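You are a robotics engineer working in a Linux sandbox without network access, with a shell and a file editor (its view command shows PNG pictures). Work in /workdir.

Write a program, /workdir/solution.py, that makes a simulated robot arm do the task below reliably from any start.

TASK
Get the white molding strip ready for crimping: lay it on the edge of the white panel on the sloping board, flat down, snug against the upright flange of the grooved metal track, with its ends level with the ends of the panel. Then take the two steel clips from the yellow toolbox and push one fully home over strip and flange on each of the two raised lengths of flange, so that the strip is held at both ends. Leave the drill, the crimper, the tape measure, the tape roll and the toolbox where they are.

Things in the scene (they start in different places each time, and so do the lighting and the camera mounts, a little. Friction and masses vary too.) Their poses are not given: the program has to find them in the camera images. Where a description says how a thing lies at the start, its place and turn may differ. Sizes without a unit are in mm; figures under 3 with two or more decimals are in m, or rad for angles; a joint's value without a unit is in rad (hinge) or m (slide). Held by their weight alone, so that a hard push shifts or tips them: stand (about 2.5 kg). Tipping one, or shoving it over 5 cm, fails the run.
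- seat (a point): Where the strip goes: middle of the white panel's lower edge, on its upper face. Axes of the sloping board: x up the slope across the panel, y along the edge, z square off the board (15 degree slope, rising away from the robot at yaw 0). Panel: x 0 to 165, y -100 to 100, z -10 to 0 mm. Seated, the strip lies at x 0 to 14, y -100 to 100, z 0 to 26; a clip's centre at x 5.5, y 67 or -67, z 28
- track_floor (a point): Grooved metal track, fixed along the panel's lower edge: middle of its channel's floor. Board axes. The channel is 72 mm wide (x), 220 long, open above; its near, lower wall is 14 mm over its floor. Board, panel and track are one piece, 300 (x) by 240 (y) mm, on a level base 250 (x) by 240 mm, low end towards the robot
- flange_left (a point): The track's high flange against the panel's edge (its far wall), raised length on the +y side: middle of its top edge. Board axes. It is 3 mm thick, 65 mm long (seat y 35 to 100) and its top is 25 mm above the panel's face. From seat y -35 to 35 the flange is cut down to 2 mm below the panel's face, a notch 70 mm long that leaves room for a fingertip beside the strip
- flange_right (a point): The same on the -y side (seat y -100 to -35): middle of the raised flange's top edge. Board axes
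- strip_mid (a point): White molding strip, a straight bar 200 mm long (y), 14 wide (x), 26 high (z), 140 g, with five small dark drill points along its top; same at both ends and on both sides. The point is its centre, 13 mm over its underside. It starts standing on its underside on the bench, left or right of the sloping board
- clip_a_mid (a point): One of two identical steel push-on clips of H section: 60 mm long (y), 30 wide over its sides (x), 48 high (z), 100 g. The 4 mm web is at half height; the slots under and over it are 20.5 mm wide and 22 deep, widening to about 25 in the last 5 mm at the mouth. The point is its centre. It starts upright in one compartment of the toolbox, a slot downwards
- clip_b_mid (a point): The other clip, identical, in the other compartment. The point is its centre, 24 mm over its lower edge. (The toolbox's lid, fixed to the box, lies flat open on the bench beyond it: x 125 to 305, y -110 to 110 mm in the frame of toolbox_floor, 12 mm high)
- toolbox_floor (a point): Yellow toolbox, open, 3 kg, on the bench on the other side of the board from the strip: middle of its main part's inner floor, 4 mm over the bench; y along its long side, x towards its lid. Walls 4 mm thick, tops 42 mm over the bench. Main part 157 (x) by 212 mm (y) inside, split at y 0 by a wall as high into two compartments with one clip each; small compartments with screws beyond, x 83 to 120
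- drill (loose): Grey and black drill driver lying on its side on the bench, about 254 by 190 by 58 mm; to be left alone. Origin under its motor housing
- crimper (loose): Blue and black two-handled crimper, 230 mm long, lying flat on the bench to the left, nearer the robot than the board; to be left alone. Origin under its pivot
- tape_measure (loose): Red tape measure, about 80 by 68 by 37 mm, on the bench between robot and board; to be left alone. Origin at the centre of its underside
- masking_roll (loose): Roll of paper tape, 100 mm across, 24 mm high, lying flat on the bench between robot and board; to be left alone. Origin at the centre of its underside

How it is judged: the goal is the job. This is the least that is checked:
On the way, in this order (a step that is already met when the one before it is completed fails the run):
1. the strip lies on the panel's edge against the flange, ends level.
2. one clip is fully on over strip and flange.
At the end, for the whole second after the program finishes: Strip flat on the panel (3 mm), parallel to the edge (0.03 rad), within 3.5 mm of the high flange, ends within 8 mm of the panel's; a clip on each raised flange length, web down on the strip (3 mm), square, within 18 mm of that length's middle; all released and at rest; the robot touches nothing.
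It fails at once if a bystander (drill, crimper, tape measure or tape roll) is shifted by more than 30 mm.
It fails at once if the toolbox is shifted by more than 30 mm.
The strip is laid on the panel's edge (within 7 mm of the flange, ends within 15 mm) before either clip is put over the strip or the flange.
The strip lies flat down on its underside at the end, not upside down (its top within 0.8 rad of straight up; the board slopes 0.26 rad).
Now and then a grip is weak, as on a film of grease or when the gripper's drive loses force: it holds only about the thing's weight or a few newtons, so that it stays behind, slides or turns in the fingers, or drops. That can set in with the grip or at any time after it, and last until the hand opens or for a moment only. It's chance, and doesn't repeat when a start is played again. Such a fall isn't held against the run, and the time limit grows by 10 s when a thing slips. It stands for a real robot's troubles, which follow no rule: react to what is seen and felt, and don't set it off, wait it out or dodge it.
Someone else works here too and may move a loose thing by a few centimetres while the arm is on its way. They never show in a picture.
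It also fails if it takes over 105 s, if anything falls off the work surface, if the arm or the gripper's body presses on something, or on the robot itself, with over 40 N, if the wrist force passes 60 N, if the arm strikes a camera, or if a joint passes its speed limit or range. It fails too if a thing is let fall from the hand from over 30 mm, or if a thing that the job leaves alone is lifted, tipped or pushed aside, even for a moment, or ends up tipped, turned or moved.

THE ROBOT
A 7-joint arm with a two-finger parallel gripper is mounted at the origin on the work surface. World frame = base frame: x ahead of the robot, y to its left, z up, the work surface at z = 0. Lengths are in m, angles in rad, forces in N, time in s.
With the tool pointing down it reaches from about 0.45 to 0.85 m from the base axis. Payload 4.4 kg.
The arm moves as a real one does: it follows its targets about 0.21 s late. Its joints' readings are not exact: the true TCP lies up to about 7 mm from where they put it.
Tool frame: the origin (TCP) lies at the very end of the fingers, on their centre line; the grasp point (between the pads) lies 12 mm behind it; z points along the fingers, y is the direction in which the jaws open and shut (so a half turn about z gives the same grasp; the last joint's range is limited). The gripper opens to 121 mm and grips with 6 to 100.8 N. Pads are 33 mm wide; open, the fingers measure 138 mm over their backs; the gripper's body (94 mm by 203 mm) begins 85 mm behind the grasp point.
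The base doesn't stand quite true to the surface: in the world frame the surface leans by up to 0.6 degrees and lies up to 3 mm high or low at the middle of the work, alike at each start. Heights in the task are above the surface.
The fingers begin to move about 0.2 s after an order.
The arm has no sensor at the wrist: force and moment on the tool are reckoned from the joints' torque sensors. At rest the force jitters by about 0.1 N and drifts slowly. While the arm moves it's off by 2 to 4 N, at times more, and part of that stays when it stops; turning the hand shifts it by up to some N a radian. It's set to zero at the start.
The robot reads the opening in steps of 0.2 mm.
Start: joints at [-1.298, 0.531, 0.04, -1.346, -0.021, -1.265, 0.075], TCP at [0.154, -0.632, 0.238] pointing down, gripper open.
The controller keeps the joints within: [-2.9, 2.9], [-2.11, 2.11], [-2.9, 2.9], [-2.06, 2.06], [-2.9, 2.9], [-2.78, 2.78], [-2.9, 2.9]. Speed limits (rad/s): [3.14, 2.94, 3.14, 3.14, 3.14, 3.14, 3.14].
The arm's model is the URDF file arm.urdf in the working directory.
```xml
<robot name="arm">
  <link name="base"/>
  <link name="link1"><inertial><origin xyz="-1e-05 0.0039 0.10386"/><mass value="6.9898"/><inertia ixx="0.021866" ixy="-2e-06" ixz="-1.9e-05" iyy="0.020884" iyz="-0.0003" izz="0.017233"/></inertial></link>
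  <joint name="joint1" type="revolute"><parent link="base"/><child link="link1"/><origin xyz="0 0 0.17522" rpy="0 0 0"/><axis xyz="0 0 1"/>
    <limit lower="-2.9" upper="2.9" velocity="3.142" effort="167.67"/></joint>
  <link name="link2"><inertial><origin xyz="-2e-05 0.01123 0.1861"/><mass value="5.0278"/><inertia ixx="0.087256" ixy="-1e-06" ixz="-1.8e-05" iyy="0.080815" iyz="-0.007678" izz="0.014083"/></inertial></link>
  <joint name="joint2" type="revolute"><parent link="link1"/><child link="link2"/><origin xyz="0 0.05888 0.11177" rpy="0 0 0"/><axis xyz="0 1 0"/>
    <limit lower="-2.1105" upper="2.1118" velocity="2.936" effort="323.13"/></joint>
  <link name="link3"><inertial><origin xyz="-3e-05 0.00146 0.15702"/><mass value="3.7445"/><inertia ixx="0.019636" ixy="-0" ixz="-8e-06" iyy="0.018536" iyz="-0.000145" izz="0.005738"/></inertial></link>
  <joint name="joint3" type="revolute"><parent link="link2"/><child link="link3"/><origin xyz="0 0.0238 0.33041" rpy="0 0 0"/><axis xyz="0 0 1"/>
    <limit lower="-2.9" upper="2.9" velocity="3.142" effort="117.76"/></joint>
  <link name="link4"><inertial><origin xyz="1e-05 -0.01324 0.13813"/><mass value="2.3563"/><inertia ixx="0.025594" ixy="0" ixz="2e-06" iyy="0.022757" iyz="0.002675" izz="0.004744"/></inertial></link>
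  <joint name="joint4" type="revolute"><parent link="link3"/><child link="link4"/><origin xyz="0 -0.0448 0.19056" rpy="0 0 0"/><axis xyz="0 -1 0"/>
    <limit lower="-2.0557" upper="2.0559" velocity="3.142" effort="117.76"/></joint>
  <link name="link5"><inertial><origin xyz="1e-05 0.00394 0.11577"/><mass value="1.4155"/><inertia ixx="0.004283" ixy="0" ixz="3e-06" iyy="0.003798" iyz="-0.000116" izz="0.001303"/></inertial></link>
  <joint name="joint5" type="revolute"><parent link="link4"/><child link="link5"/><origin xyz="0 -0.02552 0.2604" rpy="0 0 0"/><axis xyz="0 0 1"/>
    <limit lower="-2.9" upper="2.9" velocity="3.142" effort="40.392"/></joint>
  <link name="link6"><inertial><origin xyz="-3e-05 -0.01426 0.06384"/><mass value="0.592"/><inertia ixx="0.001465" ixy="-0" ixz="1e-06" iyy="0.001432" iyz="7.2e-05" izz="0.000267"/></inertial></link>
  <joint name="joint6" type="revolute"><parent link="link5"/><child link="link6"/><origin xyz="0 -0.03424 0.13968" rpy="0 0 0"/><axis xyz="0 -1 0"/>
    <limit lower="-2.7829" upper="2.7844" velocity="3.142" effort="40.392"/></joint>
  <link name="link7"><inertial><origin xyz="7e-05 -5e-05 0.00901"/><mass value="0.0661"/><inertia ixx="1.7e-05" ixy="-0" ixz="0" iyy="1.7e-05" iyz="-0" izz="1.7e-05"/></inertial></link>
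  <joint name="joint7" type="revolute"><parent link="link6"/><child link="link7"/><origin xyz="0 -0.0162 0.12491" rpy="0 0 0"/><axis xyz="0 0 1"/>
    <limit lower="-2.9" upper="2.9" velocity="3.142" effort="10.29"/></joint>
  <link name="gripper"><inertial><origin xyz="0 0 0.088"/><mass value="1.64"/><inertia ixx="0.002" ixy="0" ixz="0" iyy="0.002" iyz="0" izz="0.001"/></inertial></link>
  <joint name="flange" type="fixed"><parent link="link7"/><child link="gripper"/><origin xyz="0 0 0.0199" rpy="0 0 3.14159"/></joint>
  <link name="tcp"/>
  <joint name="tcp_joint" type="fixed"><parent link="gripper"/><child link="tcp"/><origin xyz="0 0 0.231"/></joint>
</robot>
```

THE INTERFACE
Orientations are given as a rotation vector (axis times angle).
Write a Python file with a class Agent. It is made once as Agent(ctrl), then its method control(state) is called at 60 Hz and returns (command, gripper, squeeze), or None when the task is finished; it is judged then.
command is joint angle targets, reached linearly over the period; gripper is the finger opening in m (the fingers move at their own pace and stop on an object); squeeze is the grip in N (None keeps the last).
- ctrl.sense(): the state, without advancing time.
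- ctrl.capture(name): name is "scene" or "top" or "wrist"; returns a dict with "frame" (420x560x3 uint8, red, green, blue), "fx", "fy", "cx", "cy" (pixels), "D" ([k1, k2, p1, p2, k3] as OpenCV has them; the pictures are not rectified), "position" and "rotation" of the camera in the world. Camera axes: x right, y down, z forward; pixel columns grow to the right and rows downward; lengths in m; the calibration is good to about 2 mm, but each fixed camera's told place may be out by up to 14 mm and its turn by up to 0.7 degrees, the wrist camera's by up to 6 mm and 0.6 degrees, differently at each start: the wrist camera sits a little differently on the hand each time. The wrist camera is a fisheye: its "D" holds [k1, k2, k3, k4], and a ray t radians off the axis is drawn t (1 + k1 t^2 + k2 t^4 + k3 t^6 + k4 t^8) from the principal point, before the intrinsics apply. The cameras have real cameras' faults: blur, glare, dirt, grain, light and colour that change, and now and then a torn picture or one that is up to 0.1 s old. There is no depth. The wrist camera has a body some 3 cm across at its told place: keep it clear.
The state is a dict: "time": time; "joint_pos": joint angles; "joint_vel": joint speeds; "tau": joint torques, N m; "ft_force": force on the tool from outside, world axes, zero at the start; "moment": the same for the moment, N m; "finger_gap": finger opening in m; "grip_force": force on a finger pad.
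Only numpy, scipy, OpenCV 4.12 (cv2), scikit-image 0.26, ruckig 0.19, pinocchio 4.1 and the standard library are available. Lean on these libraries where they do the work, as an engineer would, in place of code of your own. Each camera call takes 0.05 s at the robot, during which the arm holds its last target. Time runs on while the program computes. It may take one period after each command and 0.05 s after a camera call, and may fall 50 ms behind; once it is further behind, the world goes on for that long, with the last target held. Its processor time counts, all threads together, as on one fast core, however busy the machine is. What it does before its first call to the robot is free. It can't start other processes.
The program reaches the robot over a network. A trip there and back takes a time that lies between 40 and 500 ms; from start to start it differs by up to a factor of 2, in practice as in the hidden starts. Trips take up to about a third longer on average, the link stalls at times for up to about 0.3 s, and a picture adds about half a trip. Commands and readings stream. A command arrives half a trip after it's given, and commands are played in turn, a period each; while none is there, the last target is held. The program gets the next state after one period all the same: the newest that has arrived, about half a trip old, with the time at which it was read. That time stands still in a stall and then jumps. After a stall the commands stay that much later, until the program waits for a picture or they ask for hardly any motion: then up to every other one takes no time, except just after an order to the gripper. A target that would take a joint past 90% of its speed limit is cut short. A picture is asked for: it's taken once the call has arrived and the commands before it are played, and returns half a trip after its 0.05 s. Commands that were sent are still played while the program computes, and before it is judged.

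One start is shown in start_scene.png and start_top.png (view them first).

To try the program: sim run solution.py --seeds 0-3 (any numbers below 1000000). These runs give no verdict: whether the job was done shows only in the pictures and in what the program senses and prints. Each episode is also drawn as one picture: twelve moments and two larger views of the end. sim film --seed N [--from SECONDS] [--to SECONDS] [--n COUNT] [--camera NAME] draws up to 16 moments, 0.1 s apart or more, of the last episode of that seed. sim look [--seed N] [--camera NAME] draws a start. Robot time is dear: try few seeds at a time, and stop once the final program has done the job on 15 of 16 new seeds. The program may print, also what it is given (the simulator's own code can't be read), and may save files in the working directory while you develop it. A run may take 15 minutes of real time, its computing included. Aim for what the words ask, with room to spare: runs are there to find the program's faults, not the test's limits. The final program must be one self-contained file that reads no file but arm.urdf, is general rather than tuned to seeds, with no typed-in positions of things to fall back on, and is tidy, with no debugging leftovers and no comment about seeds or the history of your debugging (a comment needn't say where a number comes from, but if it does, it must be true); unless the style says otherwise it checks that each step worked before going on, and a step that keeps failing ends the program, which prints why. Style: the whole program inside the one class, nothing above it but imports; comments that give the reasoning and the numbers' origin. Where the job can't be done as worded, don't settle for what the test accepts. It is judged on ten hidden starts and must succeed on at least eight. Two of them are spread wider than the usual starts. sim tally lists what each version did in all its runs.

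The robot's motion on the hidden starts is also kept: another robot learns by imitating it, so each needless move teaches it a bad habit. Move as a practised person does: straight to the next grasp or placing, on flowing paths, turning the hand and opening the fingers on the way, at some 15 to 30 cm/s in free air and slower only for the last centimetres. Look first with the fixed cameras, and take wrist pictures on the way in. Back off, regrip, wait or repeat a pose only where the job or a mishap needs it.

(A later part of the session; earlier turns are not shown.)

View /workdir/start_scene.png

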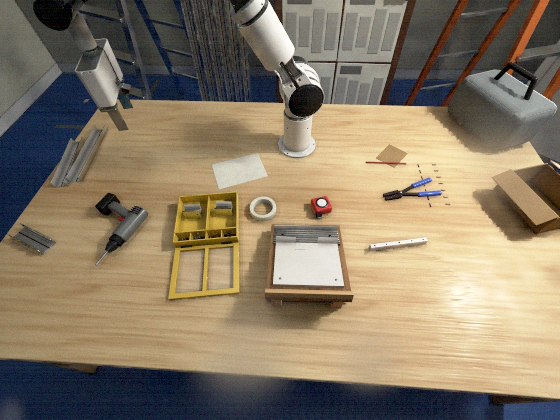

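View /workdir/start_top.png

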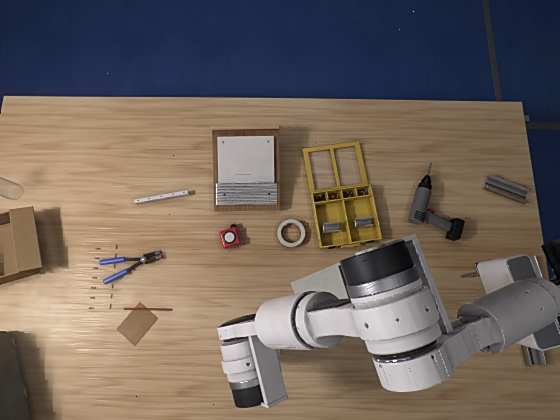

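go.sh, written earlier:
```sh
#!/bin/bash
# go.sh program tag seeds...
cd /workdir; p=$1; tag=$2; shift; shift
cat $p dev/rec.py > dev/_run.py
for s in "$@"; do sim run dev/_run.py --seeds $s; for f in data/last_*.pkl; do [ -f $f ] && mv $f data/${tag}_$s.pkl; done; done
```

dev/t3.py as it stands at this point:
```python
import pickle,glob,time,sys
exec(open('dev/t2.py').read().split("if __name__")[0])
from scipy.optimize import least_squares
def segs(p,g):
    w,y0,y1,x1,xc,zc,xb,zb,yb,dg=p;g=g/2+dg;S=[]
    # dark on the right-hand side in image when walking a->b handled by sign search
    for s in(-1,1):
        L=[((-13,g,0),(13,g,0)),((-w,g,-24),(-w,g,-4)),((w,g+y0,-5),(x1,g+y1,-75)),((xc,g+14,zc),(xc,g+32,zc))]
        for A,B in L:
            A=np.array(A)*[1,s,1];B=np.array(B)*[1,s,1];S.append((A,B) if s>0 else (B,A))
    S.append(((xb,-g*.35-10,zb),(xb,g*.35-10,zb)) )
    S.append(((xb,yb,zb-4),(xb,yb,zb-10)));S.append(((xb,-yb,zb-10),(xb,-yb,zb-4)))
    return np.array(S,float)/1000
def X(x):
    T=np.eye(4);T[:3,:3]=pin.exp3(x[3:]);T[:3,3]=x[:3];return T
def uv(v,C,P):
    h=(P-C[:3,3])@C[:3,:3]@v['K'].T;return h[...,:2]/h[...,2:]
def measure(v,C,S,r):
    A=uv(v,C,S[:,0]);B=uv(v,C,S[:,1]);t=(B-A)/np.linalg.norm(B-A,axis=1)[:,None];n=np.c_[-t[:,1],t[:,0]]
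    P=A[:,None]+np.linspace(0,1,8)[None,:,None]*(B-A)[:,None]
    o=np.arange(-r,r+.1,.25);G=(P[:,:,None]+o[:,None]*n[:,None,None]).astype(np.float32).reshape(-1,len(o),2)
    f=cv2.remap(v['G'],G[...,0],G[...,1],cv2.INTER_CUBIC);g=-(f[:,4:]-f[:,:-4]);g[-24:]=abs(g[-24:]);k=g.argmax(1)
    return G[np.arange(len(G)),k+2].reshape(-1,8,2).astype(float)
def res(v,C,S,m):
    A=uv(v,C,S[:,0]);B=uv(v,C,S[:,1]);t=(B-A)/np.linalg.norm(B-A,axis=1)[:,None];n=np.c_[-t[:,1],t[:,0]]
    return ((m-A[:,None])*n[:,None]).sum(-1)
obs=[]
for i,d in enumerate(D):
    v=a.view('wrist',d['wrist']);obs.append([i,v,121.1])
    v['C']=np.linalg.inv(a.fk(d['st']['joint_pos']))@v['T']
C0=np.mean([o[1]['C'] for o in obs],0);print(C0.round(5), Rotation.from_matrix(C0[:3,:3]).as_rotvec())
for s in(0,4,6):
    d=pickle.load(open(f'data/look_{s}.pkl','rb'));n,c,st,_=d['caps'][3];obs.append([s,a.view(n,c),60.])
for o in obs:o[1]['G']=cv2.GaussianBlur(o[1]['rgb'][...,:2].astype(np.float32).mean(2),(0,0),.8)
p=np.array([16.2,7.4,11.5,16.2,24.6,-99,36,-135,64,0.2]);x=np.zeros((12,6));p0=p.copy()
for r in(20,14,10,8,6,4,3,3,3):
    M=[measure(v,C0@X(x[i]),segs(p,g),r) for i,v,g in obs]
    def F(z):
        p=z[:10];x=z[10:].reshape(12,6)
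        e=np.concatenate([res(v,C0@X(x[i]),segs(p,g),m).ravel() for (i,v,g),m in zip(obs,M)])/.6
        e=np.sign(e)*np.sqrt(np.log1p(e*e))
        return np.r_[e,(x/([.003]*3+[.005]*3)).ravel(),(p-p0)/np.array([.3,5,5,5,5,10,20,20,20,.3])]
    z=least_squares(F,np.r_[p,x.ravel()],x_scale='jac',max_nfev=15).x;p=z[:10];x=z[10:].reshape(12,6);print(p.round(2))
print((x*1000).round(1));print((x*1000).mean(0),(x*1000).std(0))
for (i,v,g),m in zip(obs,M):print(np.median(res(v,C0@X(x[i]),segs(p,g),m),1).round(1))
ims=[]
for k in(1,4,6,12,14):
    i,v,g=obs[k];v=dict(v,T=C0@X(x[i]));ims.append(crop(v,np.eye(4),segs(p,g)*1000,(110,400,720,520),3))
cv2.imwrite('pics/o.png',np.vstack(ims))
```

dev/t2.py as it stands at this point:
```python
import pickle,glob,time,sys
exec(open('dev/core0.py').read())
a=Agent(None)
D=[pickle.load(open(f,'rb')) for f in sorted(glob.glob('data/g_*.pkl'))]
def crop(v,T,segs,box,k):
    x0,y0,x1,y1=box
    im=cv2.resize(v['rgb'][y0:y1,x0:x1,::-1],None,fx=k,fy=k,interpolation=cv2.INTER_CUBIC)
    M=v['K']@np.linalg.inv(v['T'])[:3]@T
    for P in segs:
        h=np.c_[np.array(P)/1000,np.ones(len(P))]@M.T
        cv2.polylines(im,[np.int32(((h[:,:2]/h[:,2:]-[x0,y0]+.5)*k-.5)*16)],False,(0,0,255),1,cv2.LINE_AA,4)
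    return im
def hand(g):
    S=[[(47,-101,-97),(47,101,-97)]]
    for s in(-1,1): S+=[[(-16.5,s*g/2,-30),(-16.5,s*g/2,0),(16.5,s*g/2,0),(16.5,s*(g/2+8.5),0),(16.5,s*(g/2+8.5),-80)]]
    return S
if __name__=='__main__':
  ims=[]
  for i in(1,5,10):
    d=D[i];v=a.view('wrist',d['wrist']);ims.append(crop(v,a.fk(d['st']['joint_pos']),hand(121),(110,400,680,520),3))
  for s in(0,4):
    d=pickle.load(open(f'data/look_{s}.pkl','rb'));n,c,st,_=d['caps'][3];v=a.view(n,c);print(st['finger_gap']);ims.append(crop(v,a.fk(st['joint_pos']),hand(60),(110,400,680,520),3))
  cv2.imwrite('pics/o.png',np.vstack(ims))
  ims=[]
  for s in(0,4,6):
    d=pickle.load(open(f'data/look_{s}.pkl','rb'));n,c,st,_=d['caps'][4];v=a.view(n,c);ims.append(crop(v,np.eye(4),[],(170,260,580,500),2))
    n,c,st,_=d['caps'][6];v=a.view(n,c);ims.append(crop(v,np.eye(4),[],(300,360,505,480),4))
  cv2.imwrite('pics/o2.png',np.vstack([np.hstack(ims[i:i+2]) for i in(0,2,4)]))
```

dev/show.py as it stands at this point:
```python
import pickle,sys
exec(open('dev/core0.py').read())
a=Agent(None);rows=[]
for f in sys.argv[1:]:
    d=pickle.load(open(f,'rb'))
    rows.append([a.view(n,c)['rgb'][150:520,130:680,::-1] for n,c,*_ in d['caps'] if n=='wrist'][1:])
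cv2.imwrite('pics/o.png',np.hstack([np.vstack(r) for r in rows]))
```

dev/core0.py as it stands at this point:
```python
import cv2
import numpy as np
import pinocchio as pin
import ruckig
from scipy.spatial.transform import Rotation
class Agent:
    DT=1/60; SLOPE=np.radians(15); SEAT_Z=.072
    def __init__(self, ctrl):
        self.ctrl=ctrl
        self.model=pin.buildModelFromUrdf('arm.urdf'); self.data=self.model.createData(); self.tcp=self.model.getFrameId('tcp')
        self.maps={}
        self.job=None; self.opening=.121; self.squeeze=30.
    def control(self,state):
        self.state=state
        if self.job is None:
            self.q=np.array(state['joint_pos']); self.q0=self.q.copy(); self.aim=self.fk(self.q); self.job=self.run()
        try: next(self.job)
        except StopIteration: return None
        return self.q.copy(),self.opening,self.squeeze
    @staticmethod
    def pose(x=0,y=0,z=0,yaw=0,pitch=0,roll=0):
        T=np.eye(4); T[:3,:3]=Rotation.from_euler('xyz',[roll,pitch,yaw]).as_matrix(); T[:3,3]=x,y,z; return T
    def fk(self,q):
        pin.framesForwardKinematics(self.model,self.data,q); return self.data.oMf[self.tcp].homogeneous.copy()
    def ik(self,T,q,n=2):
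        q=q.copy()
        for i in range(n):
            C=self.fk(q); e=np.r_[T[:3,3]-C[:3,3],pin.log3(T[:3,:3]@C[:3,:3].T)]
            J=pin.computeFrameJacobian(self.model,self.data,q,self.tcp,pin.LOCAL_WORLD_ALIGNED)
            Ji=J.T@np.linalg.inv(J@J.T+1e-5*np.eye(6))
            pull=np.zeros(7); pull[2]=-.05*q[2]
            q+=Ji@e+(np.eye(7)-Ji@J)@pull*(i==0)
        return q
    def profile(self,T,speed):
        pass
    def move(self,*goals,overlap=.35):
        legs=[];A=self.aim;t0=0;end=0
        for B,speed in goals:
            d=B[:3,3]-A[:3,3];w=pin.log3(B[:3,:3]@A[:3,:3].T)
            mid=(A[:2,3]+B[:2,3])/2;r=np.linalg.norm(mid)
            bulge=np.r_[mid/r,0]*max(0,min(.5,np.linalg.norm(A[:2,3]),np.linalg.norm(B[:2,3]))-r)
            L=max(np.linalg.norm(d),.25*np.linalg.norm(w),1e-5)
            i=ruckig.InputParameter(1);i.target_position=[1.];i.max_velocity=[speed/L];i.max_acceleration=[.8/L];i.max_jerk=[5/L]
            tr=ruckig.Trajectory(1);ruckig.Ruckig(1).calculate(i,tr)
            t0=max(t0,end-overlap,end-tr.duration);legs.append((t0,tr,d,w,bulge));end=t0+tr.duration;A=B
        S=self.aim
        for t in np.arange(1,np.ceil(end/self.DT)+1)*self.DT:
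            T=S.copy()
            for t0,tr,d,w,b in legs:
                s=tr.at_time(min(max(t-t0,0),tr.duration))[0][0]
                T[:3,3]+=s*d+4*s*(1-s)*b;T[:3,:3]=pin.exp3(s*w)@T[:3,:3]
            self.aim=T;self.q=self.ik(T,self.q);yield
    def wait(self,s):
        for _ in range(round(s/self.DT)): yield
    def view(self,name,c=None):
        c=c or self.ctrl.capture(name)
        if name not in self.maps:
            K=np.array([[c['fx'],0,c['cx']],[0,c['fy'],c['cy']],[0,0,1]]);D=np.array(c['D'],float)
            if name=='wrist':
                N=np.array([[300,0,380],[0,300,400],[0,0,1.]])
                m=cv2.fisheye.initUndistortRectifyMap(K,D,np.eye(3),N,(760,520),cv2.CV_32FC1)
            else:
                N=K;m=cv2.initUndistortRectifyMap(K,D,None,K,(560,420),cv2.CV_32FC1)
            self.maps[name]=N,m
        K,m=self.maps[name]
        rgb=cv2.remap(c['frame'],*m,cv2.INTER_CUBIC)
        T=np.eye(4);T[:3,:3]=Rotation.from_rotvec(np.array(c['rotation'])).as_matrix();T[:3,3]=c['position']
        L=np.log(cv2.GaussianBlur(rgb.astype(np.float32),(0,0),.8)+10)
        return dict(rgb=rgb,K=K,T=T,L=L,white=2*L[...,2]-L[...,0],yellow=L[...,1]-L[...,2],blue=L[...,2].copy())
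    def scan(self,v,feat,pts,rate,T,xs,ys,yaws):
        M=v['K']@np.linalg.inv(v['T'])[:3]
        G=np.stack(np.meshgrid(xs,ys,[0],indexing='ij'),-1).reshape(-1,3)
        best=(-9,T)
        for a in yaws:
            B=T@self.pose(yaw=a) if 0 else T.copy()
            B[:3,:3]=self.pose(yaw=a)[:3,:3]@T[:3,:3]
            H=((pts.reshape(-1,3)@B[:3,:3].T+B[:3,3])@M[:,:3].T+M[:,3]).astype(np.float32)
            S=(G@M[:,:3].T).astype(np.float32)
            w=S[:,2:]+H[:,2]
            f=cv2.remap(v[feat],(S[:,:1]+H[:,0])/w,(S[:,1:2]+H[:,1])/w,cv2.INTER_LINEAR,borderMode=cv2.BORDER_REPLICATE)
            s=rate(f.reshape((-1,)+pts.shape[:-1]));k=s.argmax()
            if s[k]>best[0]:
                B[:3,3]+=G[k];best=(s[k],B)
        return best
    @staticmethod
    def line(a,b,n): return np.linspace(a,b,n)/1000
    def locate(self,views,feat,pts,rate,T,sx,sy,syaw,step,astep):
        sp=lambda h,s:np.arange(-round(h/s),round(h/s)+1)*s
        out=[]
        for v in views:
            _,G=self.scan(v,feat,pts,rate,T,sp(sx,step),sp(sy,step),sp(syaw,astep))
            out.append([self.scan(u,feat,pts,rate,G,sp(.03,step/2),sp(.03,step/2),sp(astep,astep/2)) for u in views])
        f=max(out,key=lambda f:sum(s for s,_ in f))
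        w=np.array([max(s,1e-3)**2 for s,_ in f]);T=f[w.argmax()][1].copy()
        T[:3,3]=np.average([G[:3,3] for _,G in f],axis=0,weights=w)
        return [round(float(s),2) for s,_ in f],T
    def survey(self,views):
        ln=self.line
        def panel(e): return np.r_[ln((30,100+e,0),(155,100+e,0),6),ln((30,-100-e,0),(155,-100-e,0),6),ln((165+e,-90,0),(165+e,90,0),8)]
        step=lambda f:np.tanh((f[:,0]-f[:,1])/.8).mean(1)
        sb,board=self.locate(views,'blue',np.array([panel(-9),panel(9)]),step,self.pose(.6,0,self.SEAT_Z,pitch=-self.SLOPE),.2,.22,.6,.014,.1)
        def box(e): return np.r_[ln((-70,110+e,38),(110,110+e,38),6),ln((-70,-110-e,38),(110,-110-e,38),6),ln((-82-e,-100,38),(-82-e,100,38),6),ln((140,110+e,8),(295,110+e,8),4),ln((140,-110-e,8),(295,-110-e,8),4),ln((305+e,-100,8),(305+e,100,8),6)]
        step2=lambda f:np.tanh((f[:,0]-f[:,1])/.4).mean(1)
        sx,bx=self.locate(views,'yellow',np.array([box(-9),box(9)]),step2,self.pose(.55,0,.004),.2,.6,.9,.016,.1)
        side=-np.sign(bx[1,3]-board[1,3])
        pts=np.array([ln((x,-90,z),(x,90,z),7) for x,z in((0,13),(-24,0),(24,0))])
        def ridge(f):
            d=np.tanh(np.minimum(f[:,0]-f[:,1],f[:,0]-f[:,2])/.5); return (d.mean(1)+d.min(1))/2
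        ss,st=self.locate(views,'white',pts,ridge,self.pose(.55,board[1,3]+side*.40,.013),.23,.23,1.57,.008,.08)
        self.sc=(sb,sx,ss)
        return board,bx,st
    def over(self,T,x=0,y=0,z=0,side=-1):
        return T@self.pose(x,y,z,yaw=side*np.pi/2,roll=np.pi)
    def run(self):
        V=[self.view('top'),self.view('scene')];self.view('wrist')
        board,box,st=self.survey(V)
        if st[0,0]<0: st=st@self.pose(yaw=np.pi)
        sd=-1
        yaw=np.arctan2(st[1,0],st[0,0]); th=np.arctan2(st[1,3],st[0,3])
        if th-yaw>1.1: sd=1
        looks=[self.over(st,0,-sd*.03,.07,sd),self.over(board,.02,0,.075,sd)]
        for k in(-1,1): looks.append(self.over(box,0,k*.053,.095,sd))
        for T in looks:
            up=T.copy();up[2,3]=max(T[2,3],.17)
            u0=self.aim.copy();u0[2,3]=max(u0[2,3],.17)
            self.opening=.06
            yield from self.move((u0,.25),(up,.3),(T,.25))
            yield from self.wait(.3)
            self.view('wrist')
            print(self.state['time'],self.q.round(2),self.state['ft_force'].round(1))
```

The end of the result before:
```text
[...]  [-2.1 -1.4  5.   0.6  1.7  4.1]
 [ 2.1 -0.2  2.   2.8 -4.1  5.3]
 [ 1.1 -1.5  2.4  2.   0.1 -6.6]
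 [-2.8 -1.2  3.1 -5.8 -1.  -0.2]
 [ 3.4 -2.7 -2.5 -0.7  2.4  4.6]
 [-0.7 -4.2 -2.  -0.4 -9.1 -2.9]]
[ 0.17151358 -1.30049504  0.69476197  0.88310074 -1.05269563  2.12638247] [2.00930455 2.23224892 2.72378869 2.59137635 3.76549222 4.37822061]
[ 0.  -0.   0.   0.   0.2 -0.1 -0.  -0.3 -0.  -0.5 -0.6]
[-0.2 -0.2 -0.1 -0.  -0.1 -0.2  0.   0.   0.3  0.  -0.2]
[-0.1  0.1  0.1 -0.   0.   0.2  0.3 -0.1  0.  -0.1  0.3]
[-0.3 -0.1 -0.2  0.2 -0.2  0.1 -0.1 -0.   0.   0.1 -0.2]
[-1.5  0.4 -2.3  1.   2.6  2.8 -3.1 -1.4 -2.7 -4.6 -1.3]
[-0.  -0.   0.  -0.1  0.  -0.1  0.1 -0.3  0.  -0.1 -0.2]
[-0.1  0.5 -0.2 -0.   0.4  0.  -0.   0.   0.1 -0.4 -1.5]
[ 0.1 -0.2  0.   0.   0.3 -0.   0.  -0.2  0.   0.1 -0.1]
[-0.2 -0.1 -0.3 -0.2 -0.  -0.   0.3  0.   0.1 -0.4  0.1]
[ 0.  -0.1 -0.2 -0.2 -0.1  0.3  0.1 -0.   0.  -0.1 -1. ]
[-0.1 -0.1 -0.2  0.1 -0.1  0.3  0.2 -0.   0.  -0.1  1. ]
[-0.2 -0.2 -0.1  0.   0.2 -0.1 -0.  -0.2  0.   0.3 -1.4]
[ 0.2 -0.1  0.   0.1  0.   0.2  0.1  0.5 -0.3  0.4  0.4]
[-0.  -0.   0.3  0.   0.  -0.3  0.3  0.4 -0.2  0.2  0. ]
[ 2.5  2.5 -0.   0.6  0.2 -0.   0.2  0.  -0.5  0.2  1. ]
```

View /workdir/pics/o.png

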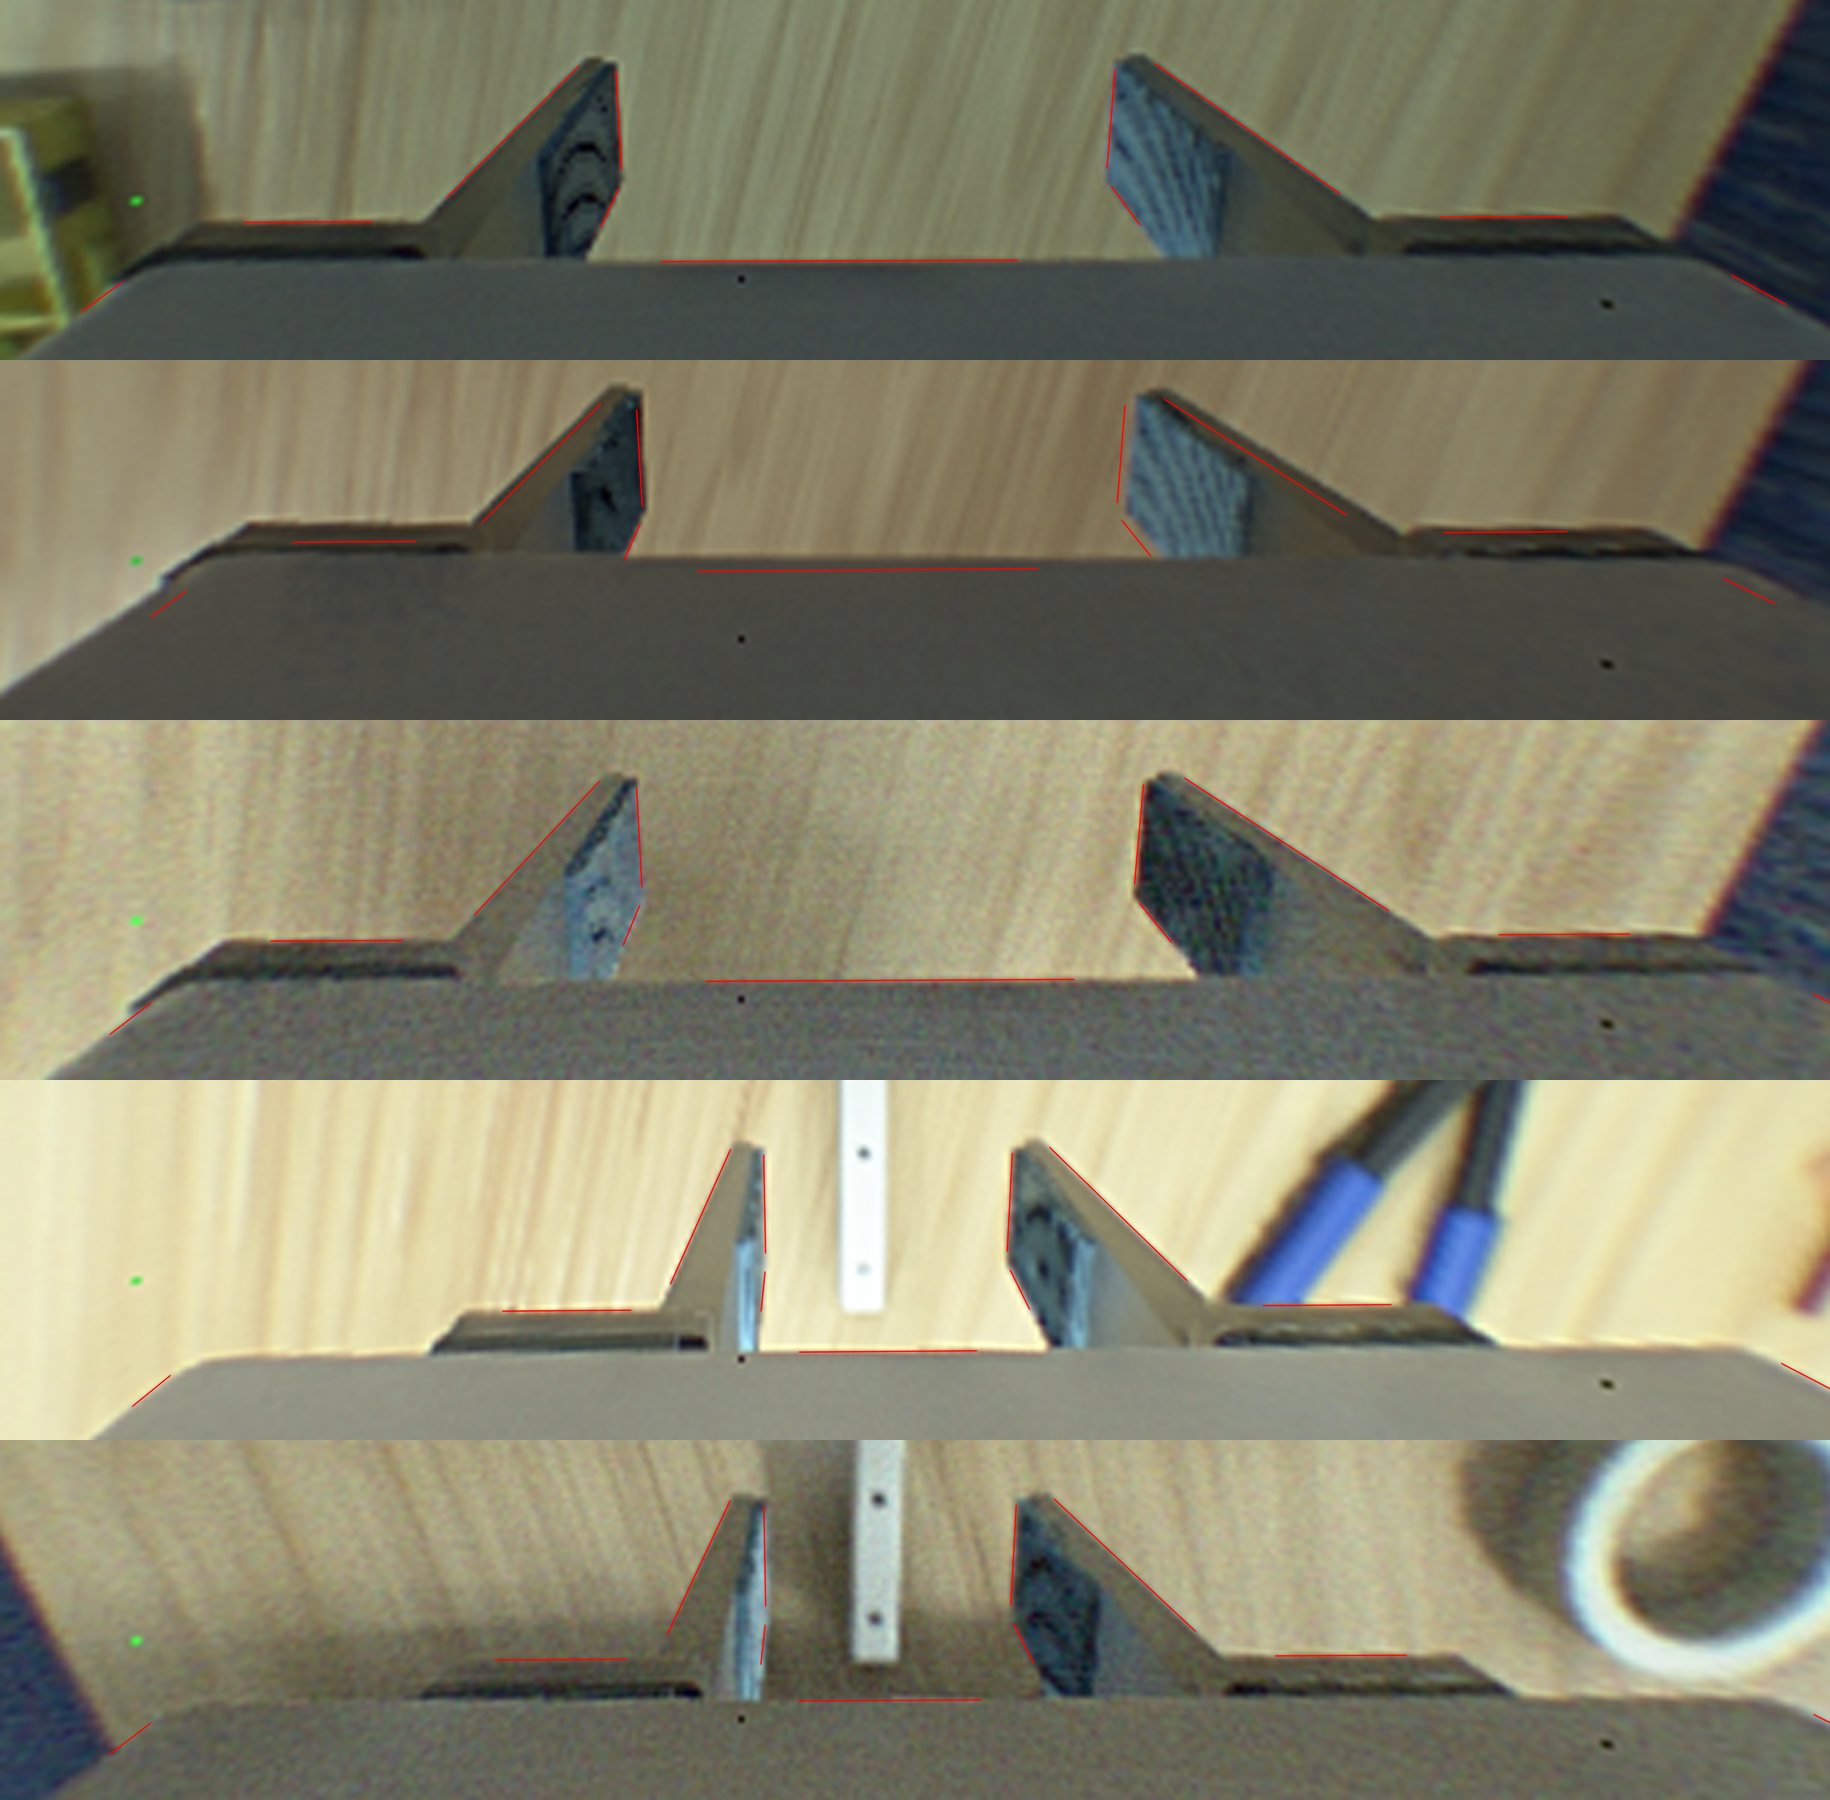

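```bash
cd /workdir; sed -i 's/obs.append(\[s,a.view(n,c),60.\])/obs.append([{4:5}.get(s,s),a.view(n,c),60.])/; s/p=np.array(\[16.2,7.4,11.5,16.2,24.6,-99,36,-135,64,0.2\])/p=np.array([16.2,7.4,11.5,16.2,22,-94,26,-112,92,0.2])/' dev/t3.py
cat >> dev/t3.py <<'E'
# board rectified on the panel plane
rows=[]
for s in(0,4,6):
    d=pickle.load(open(f'data/look_{s}.pkl','rb'));V=[a.view(n,c) for n,c,*_ in d['caps'][:2]];B,_,S=a.survey(V)
    n,c,st,_=d['caps'][4];v=a.view(n,c);C=v['T']@X(x[{4:5}.get(s,s)]);v['G']=cv2.GaussianBlur(v['rgb'][...,1].astype(np.float32),(0,0),.8)
    print('told vs fk',(np.linalg.inv(a.fk(st['joint_pos'])@C0)@v['T'])[:3,3]*1000)
    pickle.dump((v,C,B),open(f'data/b{s}.pkl','wb'))
E
python dev/t3.py
```

```text
[[-8.4000e-04 -9.6998e-01 -2.4317e-01  8.0230e-02]
 [ 1.0000e+00 -7.4000e-04 -5.3000e-04 -1.6950e-02]
 [ 3.3000e-04 -2.4317e-01  9.6998e-01 -2.1096e-01]
 [ 0.0000e+00  0.0000e+00  0.0000e+00  1.0000e+00]] [-0.19251374 -0.19319674  1.56297613]
[  16.12    7.31   11.56   16.23   21.82  -94.07   25.42 -111.48   93.77
    0.4 ]
[  16.07    7.59   11.67   16.25   21.98  -93.97   26.06 -112.12   92.53
    0.3 ]
[  16.07    7.58   11.64   16.28   21.9   -93.75   26.02 -112.     92.74
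    0.31]
[  16.08    7.58   11.56   16.33   22.17  -94.33   26.11 -112.21   92.51
    0.31]
[  16.08    7.59   11.72   16.2    22.08  -94.17   26.02 -112.06   92.66
    0.31]
[  16.05    7.62   11.59   16.3    22.12  -94.21   26.14 -112.24   92.39
    0.29]
[  16.09    7.56   11.66   16.27   22.05  -94.11   25.97 -111.99   92.77
    0.33]
[  16.07    7.64   11.54   16.37   22.24  -94.42   26.15 -112.24   92.41
    0.31]
[  16.09    7.6    11.66   16.24   21.97  -93.92   26.   -112.01   92.67
    0.31]
[[-2.6 -3.6  1.9  1.2  5.   5.4]
 [ 4.  -1.9  1.5  5.  -0.1  3.5]
 [-1.  -0.3  3.5  0.8  3.5  2.1]
 [-0.  -4.  -0.7  1.  -7.1 -4.1]
 [-1.3  4.6 -0.6 -0.7 -3.  -4. ]
 [-0.3  2.9 -3.3  3.9  0.7  6.1]
 [-2.1 -1.4  5.   0.7  1.4  4.3]
 [ 2.  -0.2  2.   3.  -3.7  5.3]
 [ 1.1 -1.4  2.3  3.1  0.3 -6.4]
 [-2.5 -1.3  3.1 -5.9 -2.2  0. ]
 [ 3.1 -2.8 -2.7 -1.2  3.6  4.2]
 [-0.9 -4.2 -2.1 -0.  -8.3 -2.8]]
[-0.03667274 -1.12969492  0.82796326  0.90578508 -0.82142026  1.13467978] [2.06970925 2.54626333 2.53393738 2.71236977 3.99411984 4.22235629]
[ 0.1  0.1  0.   0.1  0.2  0.  -0.1 -0.2 -0.1 -0.6 -0.6]
[-0.1 -0.2  0.  -0.1 -0.2 -0.3 -0.  -0.1  0.3 -0.  -0.3]
[ 0.   0.1  0.  -0.1 -0.1  0.3  0.2 -0.  -0.  -0.2  1.4]
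[-0.3 -0.2 -0.   0.2 -0.3 -0.  -0.  -0.1 -0.   0.  -0.2]
[ 0.   0.   0.  -0.   0.2 -0.   0.  -0.1 -0.   0.2 -1.4]
[-0.  -0.  -0.  -0.   0.2  0.2 -0.  -0.1 -0.  -0.4 -0.3]
[ 0.   0.7 -0.2 -0.1  0.5 -0.1  0.   0.   0.1 -0.4 -1.3]
[ 0.1 -0.3 -0.  -0.   0.3 -0.   0.  -0.2  0.1  0.1 -0.1]
[-0.2  0.  -0.3 -0.3 -0.2 -0.1  0.2  0.   0.2 -0.3  0. ]
[-0.  -0.  -0.1 -0.1 -0.   0.2  0.1 -0.   0.2  0.  -1.2]
[-0.1 -0.  -0.1  0.1 -0.   0.3  0.2  0.  -0.1 -0.   0.7]
[-0.1 -0.2 -0.1  0.   0.2 -0.1 -0.1 -0.2 -0.   0.3 -1.4]
[ 0.2 -0.2  0.1  0.1  0.   0.1  0.2  0.4 -0.3  0.5  0.4]
[-0.   0.1 -0.   0.2 -0.2 -0.2  0.   0.  -0.3  0.3  0.5]
[ 2.5  2.5  0.1  0.7  0.2  0.2  0.3  0.  -0.6  0.3  1.2]
told vs fk [-0.00451414  0.40809745 -0.13196788]
told vs fk [ 0.03639613  0.14188966 -0.10121899]
told vs fk [-0.07993628 -0.24838052 -0.18665752]
```

```bash
cd /workdir; cat > dev/t4.py <<'E'
import pickle,glob,time,sys
exec(open('dev/t2.py').read().split("if __name__")[0])
from scipy.optimize import least_squares
src=open('dev/t3.py').read();exec(src[src.index('def X(x)'):src.index('obs=[]')].replace('g[-24:]=abs(g[-24:]);',''))
ims=[]
for s in(0,4,6):
    v,C,B=pickle.load(open(f'data/b{s}.pkl','rb'));sd=1 if s==4 else -1
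    S=np.array([((10,100,0),(155,100,0)),((165,90,0),(165,-60,0))] if sd>0 else [((165,60,0),(165,-90,0)),((155,-100,0),(10,-100,0))])/1000
    S=S[:,::-1]
    x=np.zeros(6)
    for r in(20,10,4,3):
        m=measure(v,np.linalg.inv(B@X(x))@C,S,r)
        x=least_squares(lambda x:np.r_[res(v,np.linalg.inv(B@X(x))@C,S,m).ravel(),x/[.02,.02,.001,.003,.003,.1]],x,loss='soft_l1',x_scale=.01).x
    print(x.round(4),res(v,np.linalg.inv(B@X(x))@C,S,m).std());B=B@X(x)
    xs,ys=np.meshgrid(np.arange(-110,220,.5),np.arange(135,-135,-.5));p=uv(v,np.linalg.inv(B)@C,np.stack([xs,ys,0*xs],-1)/1000).astype(np.float32)
    im=cv2.remap(v['rgb'],p[...,0],p[...,1],cv2.INTER_CUBIC)[...,::-1].copy()
    for k in range(-100,220,10):
        for y in(30,270,510):cv2.line(im,((k+110)*2,y),((k+110)*2,y+(12 if k%50==0 else 5)),(0,0,255))
    ims.append(im);print((np.linalg.inv(B)@C)[:3,3].round(3))
    # strip
    d=pickle.load(open(f'data/look_{s}.pkl','rb'));n,c,st,_=d['caps'][3];w=a.view(n,c);Cw=w['T']@np.linalg.inv(v['T'])@C
    G=cv2.GaussianBlur(w['rgb'][...,1].astype(np.float32),(0,0),1);bh=cv2.morphologyEx(G,cv2.MORPH_BLACKHAT,np.ones((9,9)))
    u0=dict(zip((0,4,6),(398,413,405)))[s];out=[]
    for yy in range(250,480):
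        k=bh[yy,u0-6:u0+7].argmax()+u0-6
        if bh[yy,k]>14 and bh[yy,k]==bh[yy-5:yy+6,k-3:k+4].max():
            W=np.maximum(bh[yy-3:yy+4,k-3:k+4]-bh[yy,k]/2,0);o=np.arange(-3,4);r=Cw[:3,:3]@np.linalg.inv(w['K'])@[k+W.sum(0)@o/W.sum(),yy+W.sum(1)@o/W.sum(),1];out.append(Cw[:3,3]+r*(.026-Cw[2,3])/r[2])
    print('dots',(np.linalg.norm(np.diff(out,axis=0),axis=1)*1000).round(1))
cv2.imwrite('pics/o.png',np.hstack(ims))
E
python dev/t4.py
```

View /workdir/pics/o.png

```text
[-0.0009 -0.0047  0.     -0.0002 -0.     -0.0152] 0.1776042922457545
[ 0.042 -0.077  0.284]
dots [18.  39.3 44.5 44.1 39.1]
[ 0.0083 -0.0048  0.     -0.0005  0.      0.0093] 0.7275141686134631
[-0.005  0.083  0.291]
dots [17.6 39.4 44.5 44.5 39.7]
[-0.0029 -0.0072 -0.      0.0002  0.0001  0.0004] 0.2690733341778411
[ 0.042 -0.074  0.281]
dots [40.  44.6 44.7 39.8 18.5]
```

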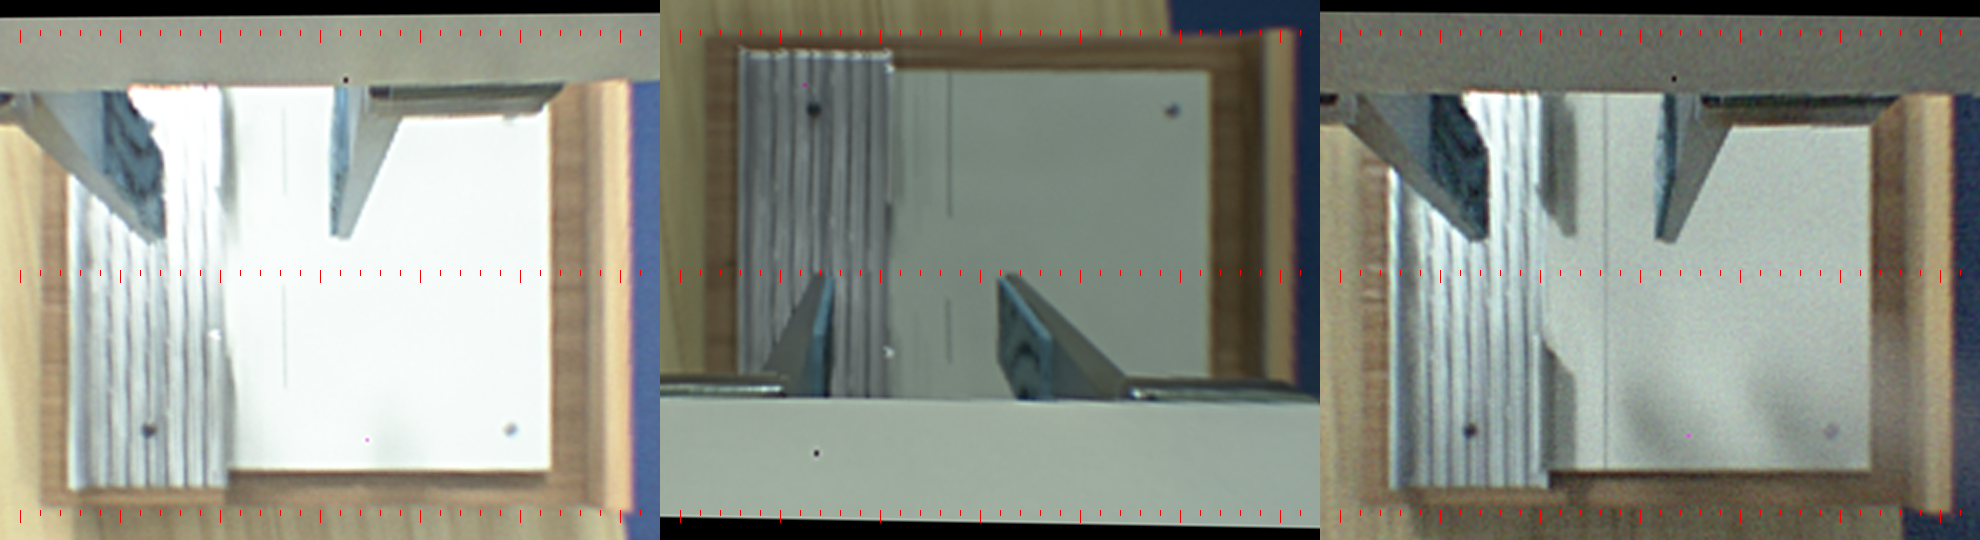

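```bash
cd /workdir; python - <<'E'
s=open('dev/core0.py').read()
s=s[:s.index("        if st[0,0]<0")]+'''        self.opening=.121
        for k,(x,y,z) in enumerate([(.02,.07,.09),(.10,.07,.07),(-.05,.06,.07),(.02,.10,.04)]):
            yield from self.move((self.over(board,x,y,z,-1),.3))
            yield from self.wait(.5); self.view('wrist')
        self.opening=0
        yield from self.move((self.over(board,.04,0,.012,-1),.15))
        yield from self.wait(.8); self.view('wrist')
        f0=self.state['ft_force'].copy();n=board[:3,2]
        for i in range(700):
            self.aim[:3,3]-=n*.002/60;self.q=self.ik(self.aim,self.q);yield
            f=(self.state['ft_force']-f0)@n
            if f>12: break
        yield from self.wait(1); self.view('wrist')
        yield from self.move((self.over(board,.04,0,.03,-1),.1))
        self._dbg=board
'''
open('dev/probe.py','w').write(s)
E
dev/go.sh dev/probe.py probe 2
cat > dev/t5.py <<'E'
import pickle
exec(open('dev/core0.py').read())
a=Agent(None);d=pickle.load(open('data/probe_2.pkl','rb'));B=d['dbg'];Bi=np.linalg.inv(B);print(B)
L=d['log'];i0=d['caps'][7][3]
for st,r,_ in L[i0:-30:12]:
    print(st['time'],((Bi@a.fk(r[0]))[:3,3]*1000).round(2),((Bi@a.fk(st['joint_pos']))[:3,3]*1000).round(2),(st['ft_force']@B[:3,:3]).round(1),st['finger_gap'],round(st['grip_force'],1))
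E
python dev/t5.py; python dev/show.py data/probe_2.pkl
```

```text
seed 2: ran (24.77 s, 0.16 s of it while the program computed)
  peaks (forces smoothed over 0.04 s; joint_speed as a share of its limit): {'wrist_N': 22.7, 'joint_speed': 0.28}
seed 2 drawn, picture: /workdir/pics/film_18_2.png
1 run
[[ 0.95507952  0.14943813 -0.25591279  0.6140631 ]
 [-0.14434615  0.98877108  0.03867743 -0.0140631 ]
 [ 0.25881905  0.          0.96592583  0.072     ]
 [ 0.          0.          0.          1.        ]]
12.3917 [40.    0.   11.97] [39.87  1.08 12.01] [ 0.8 -1.7 -0.2] 0.000528 0.0
12.9583 [40.    0.   11.57] [40.01  0.   12.  ] [-0.2 -2.7  0.6] 0.000528 0.0
13.1583 [40.    0.   11.17] [39.99 -0.34 11.93] [-0.9 -3.2  1.3] 0.000528 0.0
13.35 [40.    0.   10.77] [40.11 -0.98 11.63] [-0.7 -2.4  0.8] 0.000528 0.0
13.5333 [40.    0.   10.37] [40.05 -0.43 11.29] [-1.8 -2.2  1.6] 0.000528 0.0
13.7583 [40.    0.    9.97] [ 4.002e+01 -1.000e-02  1.087e+01] [ 0.3 -1.3 -1. ] 0.000528 0.0
13.9583 [40.    0.    9.57] [4.003e+01 4.000e-02 1.050e+01] [ 0.6 -1.1 -1.3] 0.000528 0.0
14.1417 [40.    0.    9.17] [3.999e+01 3.000e-02 1.008e+01] [ 0.8 -0.9 -0.7] 0.000528 0.0
14.3583 [40.    0.    8.77] [ 4.00e+01 -2.00e-02  9.68e+00] [ 0.4 -0.8 -0.9] 0.000528 0.0
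14.5417 [40.    0.    8.37] [40.  -0.   9.3] [ 0.3 -0.9 -0.6] 0.000528 0.0
14.7417 [40.    0.    7.97] [4.001e+01 2.000e-02 8.900e+00] [ 0.9 -0.4 -1. ] 0.000528 0.0
14.95 [40.    0.    7.57] [3.999e+01 2.000e-02 8.420e+00] [ 0.4 -0.6 -0.7] 0.000528 0.0
15.1583 [40.    0.    7.17] [3.997e+01 3.000e-02 7.980e+00] [-1.6 -0.1  0.4] 0.000528 0.0
15.3333 [40.    0.    6.77] [ 3.998e+01 -2.000e-02  7.630e+00] [-1.   0.   0.1] 0.000528 0.0
15.5167 [40.    0.    6.37] [3.999e+01 1.000e-02 7.280e+00] [-0.2  0.4  2.1] 0.000528 0.0
15.7583 [40.    0.    5.97] [39.99 -0.    6.8 ] [-0.9 -0.3  1.3] 0.000528 0.0
15.9167 [40.    0.    5.57] [3.996e+01 1.000e-02 6.470e+00] [-1.4  0.9  2. ] 0.000528 0.0
16.1583 [40.    0.    5.17] [40.02  0.    6.04] [-0.8 -0.1  2.3] 0.000528 0.0
16.35 [40.    0.    4.77] [40.    0.    5.59] [ 0.3 -0.5  1.1] 0.000528 0.0
16.5583 [40.    0.    4.37] [40.   -0.05  5.19] [ 0.7 -0.3  0.9] 0.000528 0.0
16.7583 [40.    0.    3.97] [4.0e+01 1.0e-02 4.8e+00] [-0.2 -1.9  0.1] 0.000528 0.0
16.9333 [40.    0.    3.57] [3.997e+01 3.000e-02 4.420e+00] [-0.5 -2.4  1.1] 0.000528 0.0
17.1333 [40.   -0.    3.17] [ 3.998e+01 -1.000e-02  4.130e+00] [-0.5 -2.2 -0.6] 0.000528 0.0
17.3333 [40.   -0.    2.77] [ 4.005e+01 -2.000e-02  3.740e+00] [-1.1 -1.5 -0.1] 0.000528 0.0
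17.55 [40.   -0.    2.37] [ 3.999e+01 -1.000e-02  3.210e+00] [-1.  -1.7 -1.4] 0.000528 0.0
17.7583 [40.   -0.    1.97] [3.998e+01 3.000e-02 2.780e+00] [-0.1 -1.5 -0.5] 0.000528 0.0
17.9583 [40.   -0.    1.57] [4.001e+01 1.000e-02 2.430e+00] [-0.8 -1.9 -0.3] 0.000528 0.0
18.1583 [40.   -0.    1.17] [4.004e+01 1.000e-02 2.080e+00] [ 0.4 -1.4  0.7] 0.000528 0.0
18.3667 [40.   -0.    0.77] [4.004e+01 4.000e-02 1.600e+00] [-0.3  0.1  2. ] 0.000528 0.0
18.5417 [40.   -0.    0.37] [40.02  0.06  1.23] [-0.5 -0.5  1.2] 0.000528 0.0
18.7417 [ 4.e+01 -0.e+00 -3.e-02] [4.006e+01 1.000e-02 8.400e-01] [-0.4 -0.3  1. ] 0.000528 0.0
18.9583 [40.   -0.   -0.43] [40.04  0.05  0.4 ] [-0.7  0.7  1.2] 0.000528 0.0
19.15 [40.   -0.   -0.83] [4.004e+01 6.000e-02 1.000e-02] [-1.2  0.5  0.5] 0.000528 0.0
19.3667 [40.   -0.   -1.23] [40.12  0.06 -0.23] [-0.5  0.   0.5] 0.000528 0.0
19.5583 [40.   -0.   -1.63] [40.06  0.1  -0.74] [-1.4  0.2 -0.2] 0.000528 0.0
19.725 [40.   -0.   -2.03] [40.12  0.12 -1.13] [-1.3 -1.1  0.5] 0.000528 0.0
19.9583 [40.   -0.   -2.43] [40.18  0.1  -1.56] [-0.4  0.1 -0.8] 0.000528 0.0
20.15 [40.   -0.   -2.83] [40.15  0.05 -1.96] [-1.5 -1.3 -1.1] 0.000528 0.0
20.3417 [40.   -0.   -3.23] [40.19  0.16 -2.3 ] [-1.6 -1.4 -1.2] 0.000528 0.0
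20.55 [40.   -0.   -3.63] [40.18  0.14 -2.74] [-0.5 -1.7 -1.6] 0.000528 0.0
20.7417 [40.   -0.   -4.03] [40.03  0.12 -3.16] [-1.2 -1.8 -0.8] 0.000528 0.0
20.95 [40.   -0.   -4.43] [39.99  0.19 -3.51] [-1.5 -1.1  3.4] 0.000528 2.0
21.1583 [40.   -0.   -4.83] [40.    0.12 -3.56] [-2.8  0.   9. ] 0.000528 4.9
21.3583 [40.   -0.   -5.03] [40.01  0.13 -3.59] [-4.   0.4 14.6] 0.000528 7.6
21.55 [40.   -0.   -5.03] [39.99  0.13 -3.61] [-4.8  0.9 19.4] 0.000528 10.1
21.7583 [40.   -0.   -5.03] [39.96  0.12 -3.63] [-5.2  1.1 21.2] 0.000528 11.0
21.9417 [40.   -0.   -5.03] [39.99  0.1  -3.62] [-5.3  0.7 21.4] 0.000528 11.0
22.1583 [40.   -0.   -5.03] [40.08  0.18 -3.6 ] [-5.4  0.6 21.3] 0.000528 11.1
22.7167 [40.  -0.  -4.2] [40.02  0.15 -3.62] [-5.2  0.7 21.1] 0.000528 11.1
```

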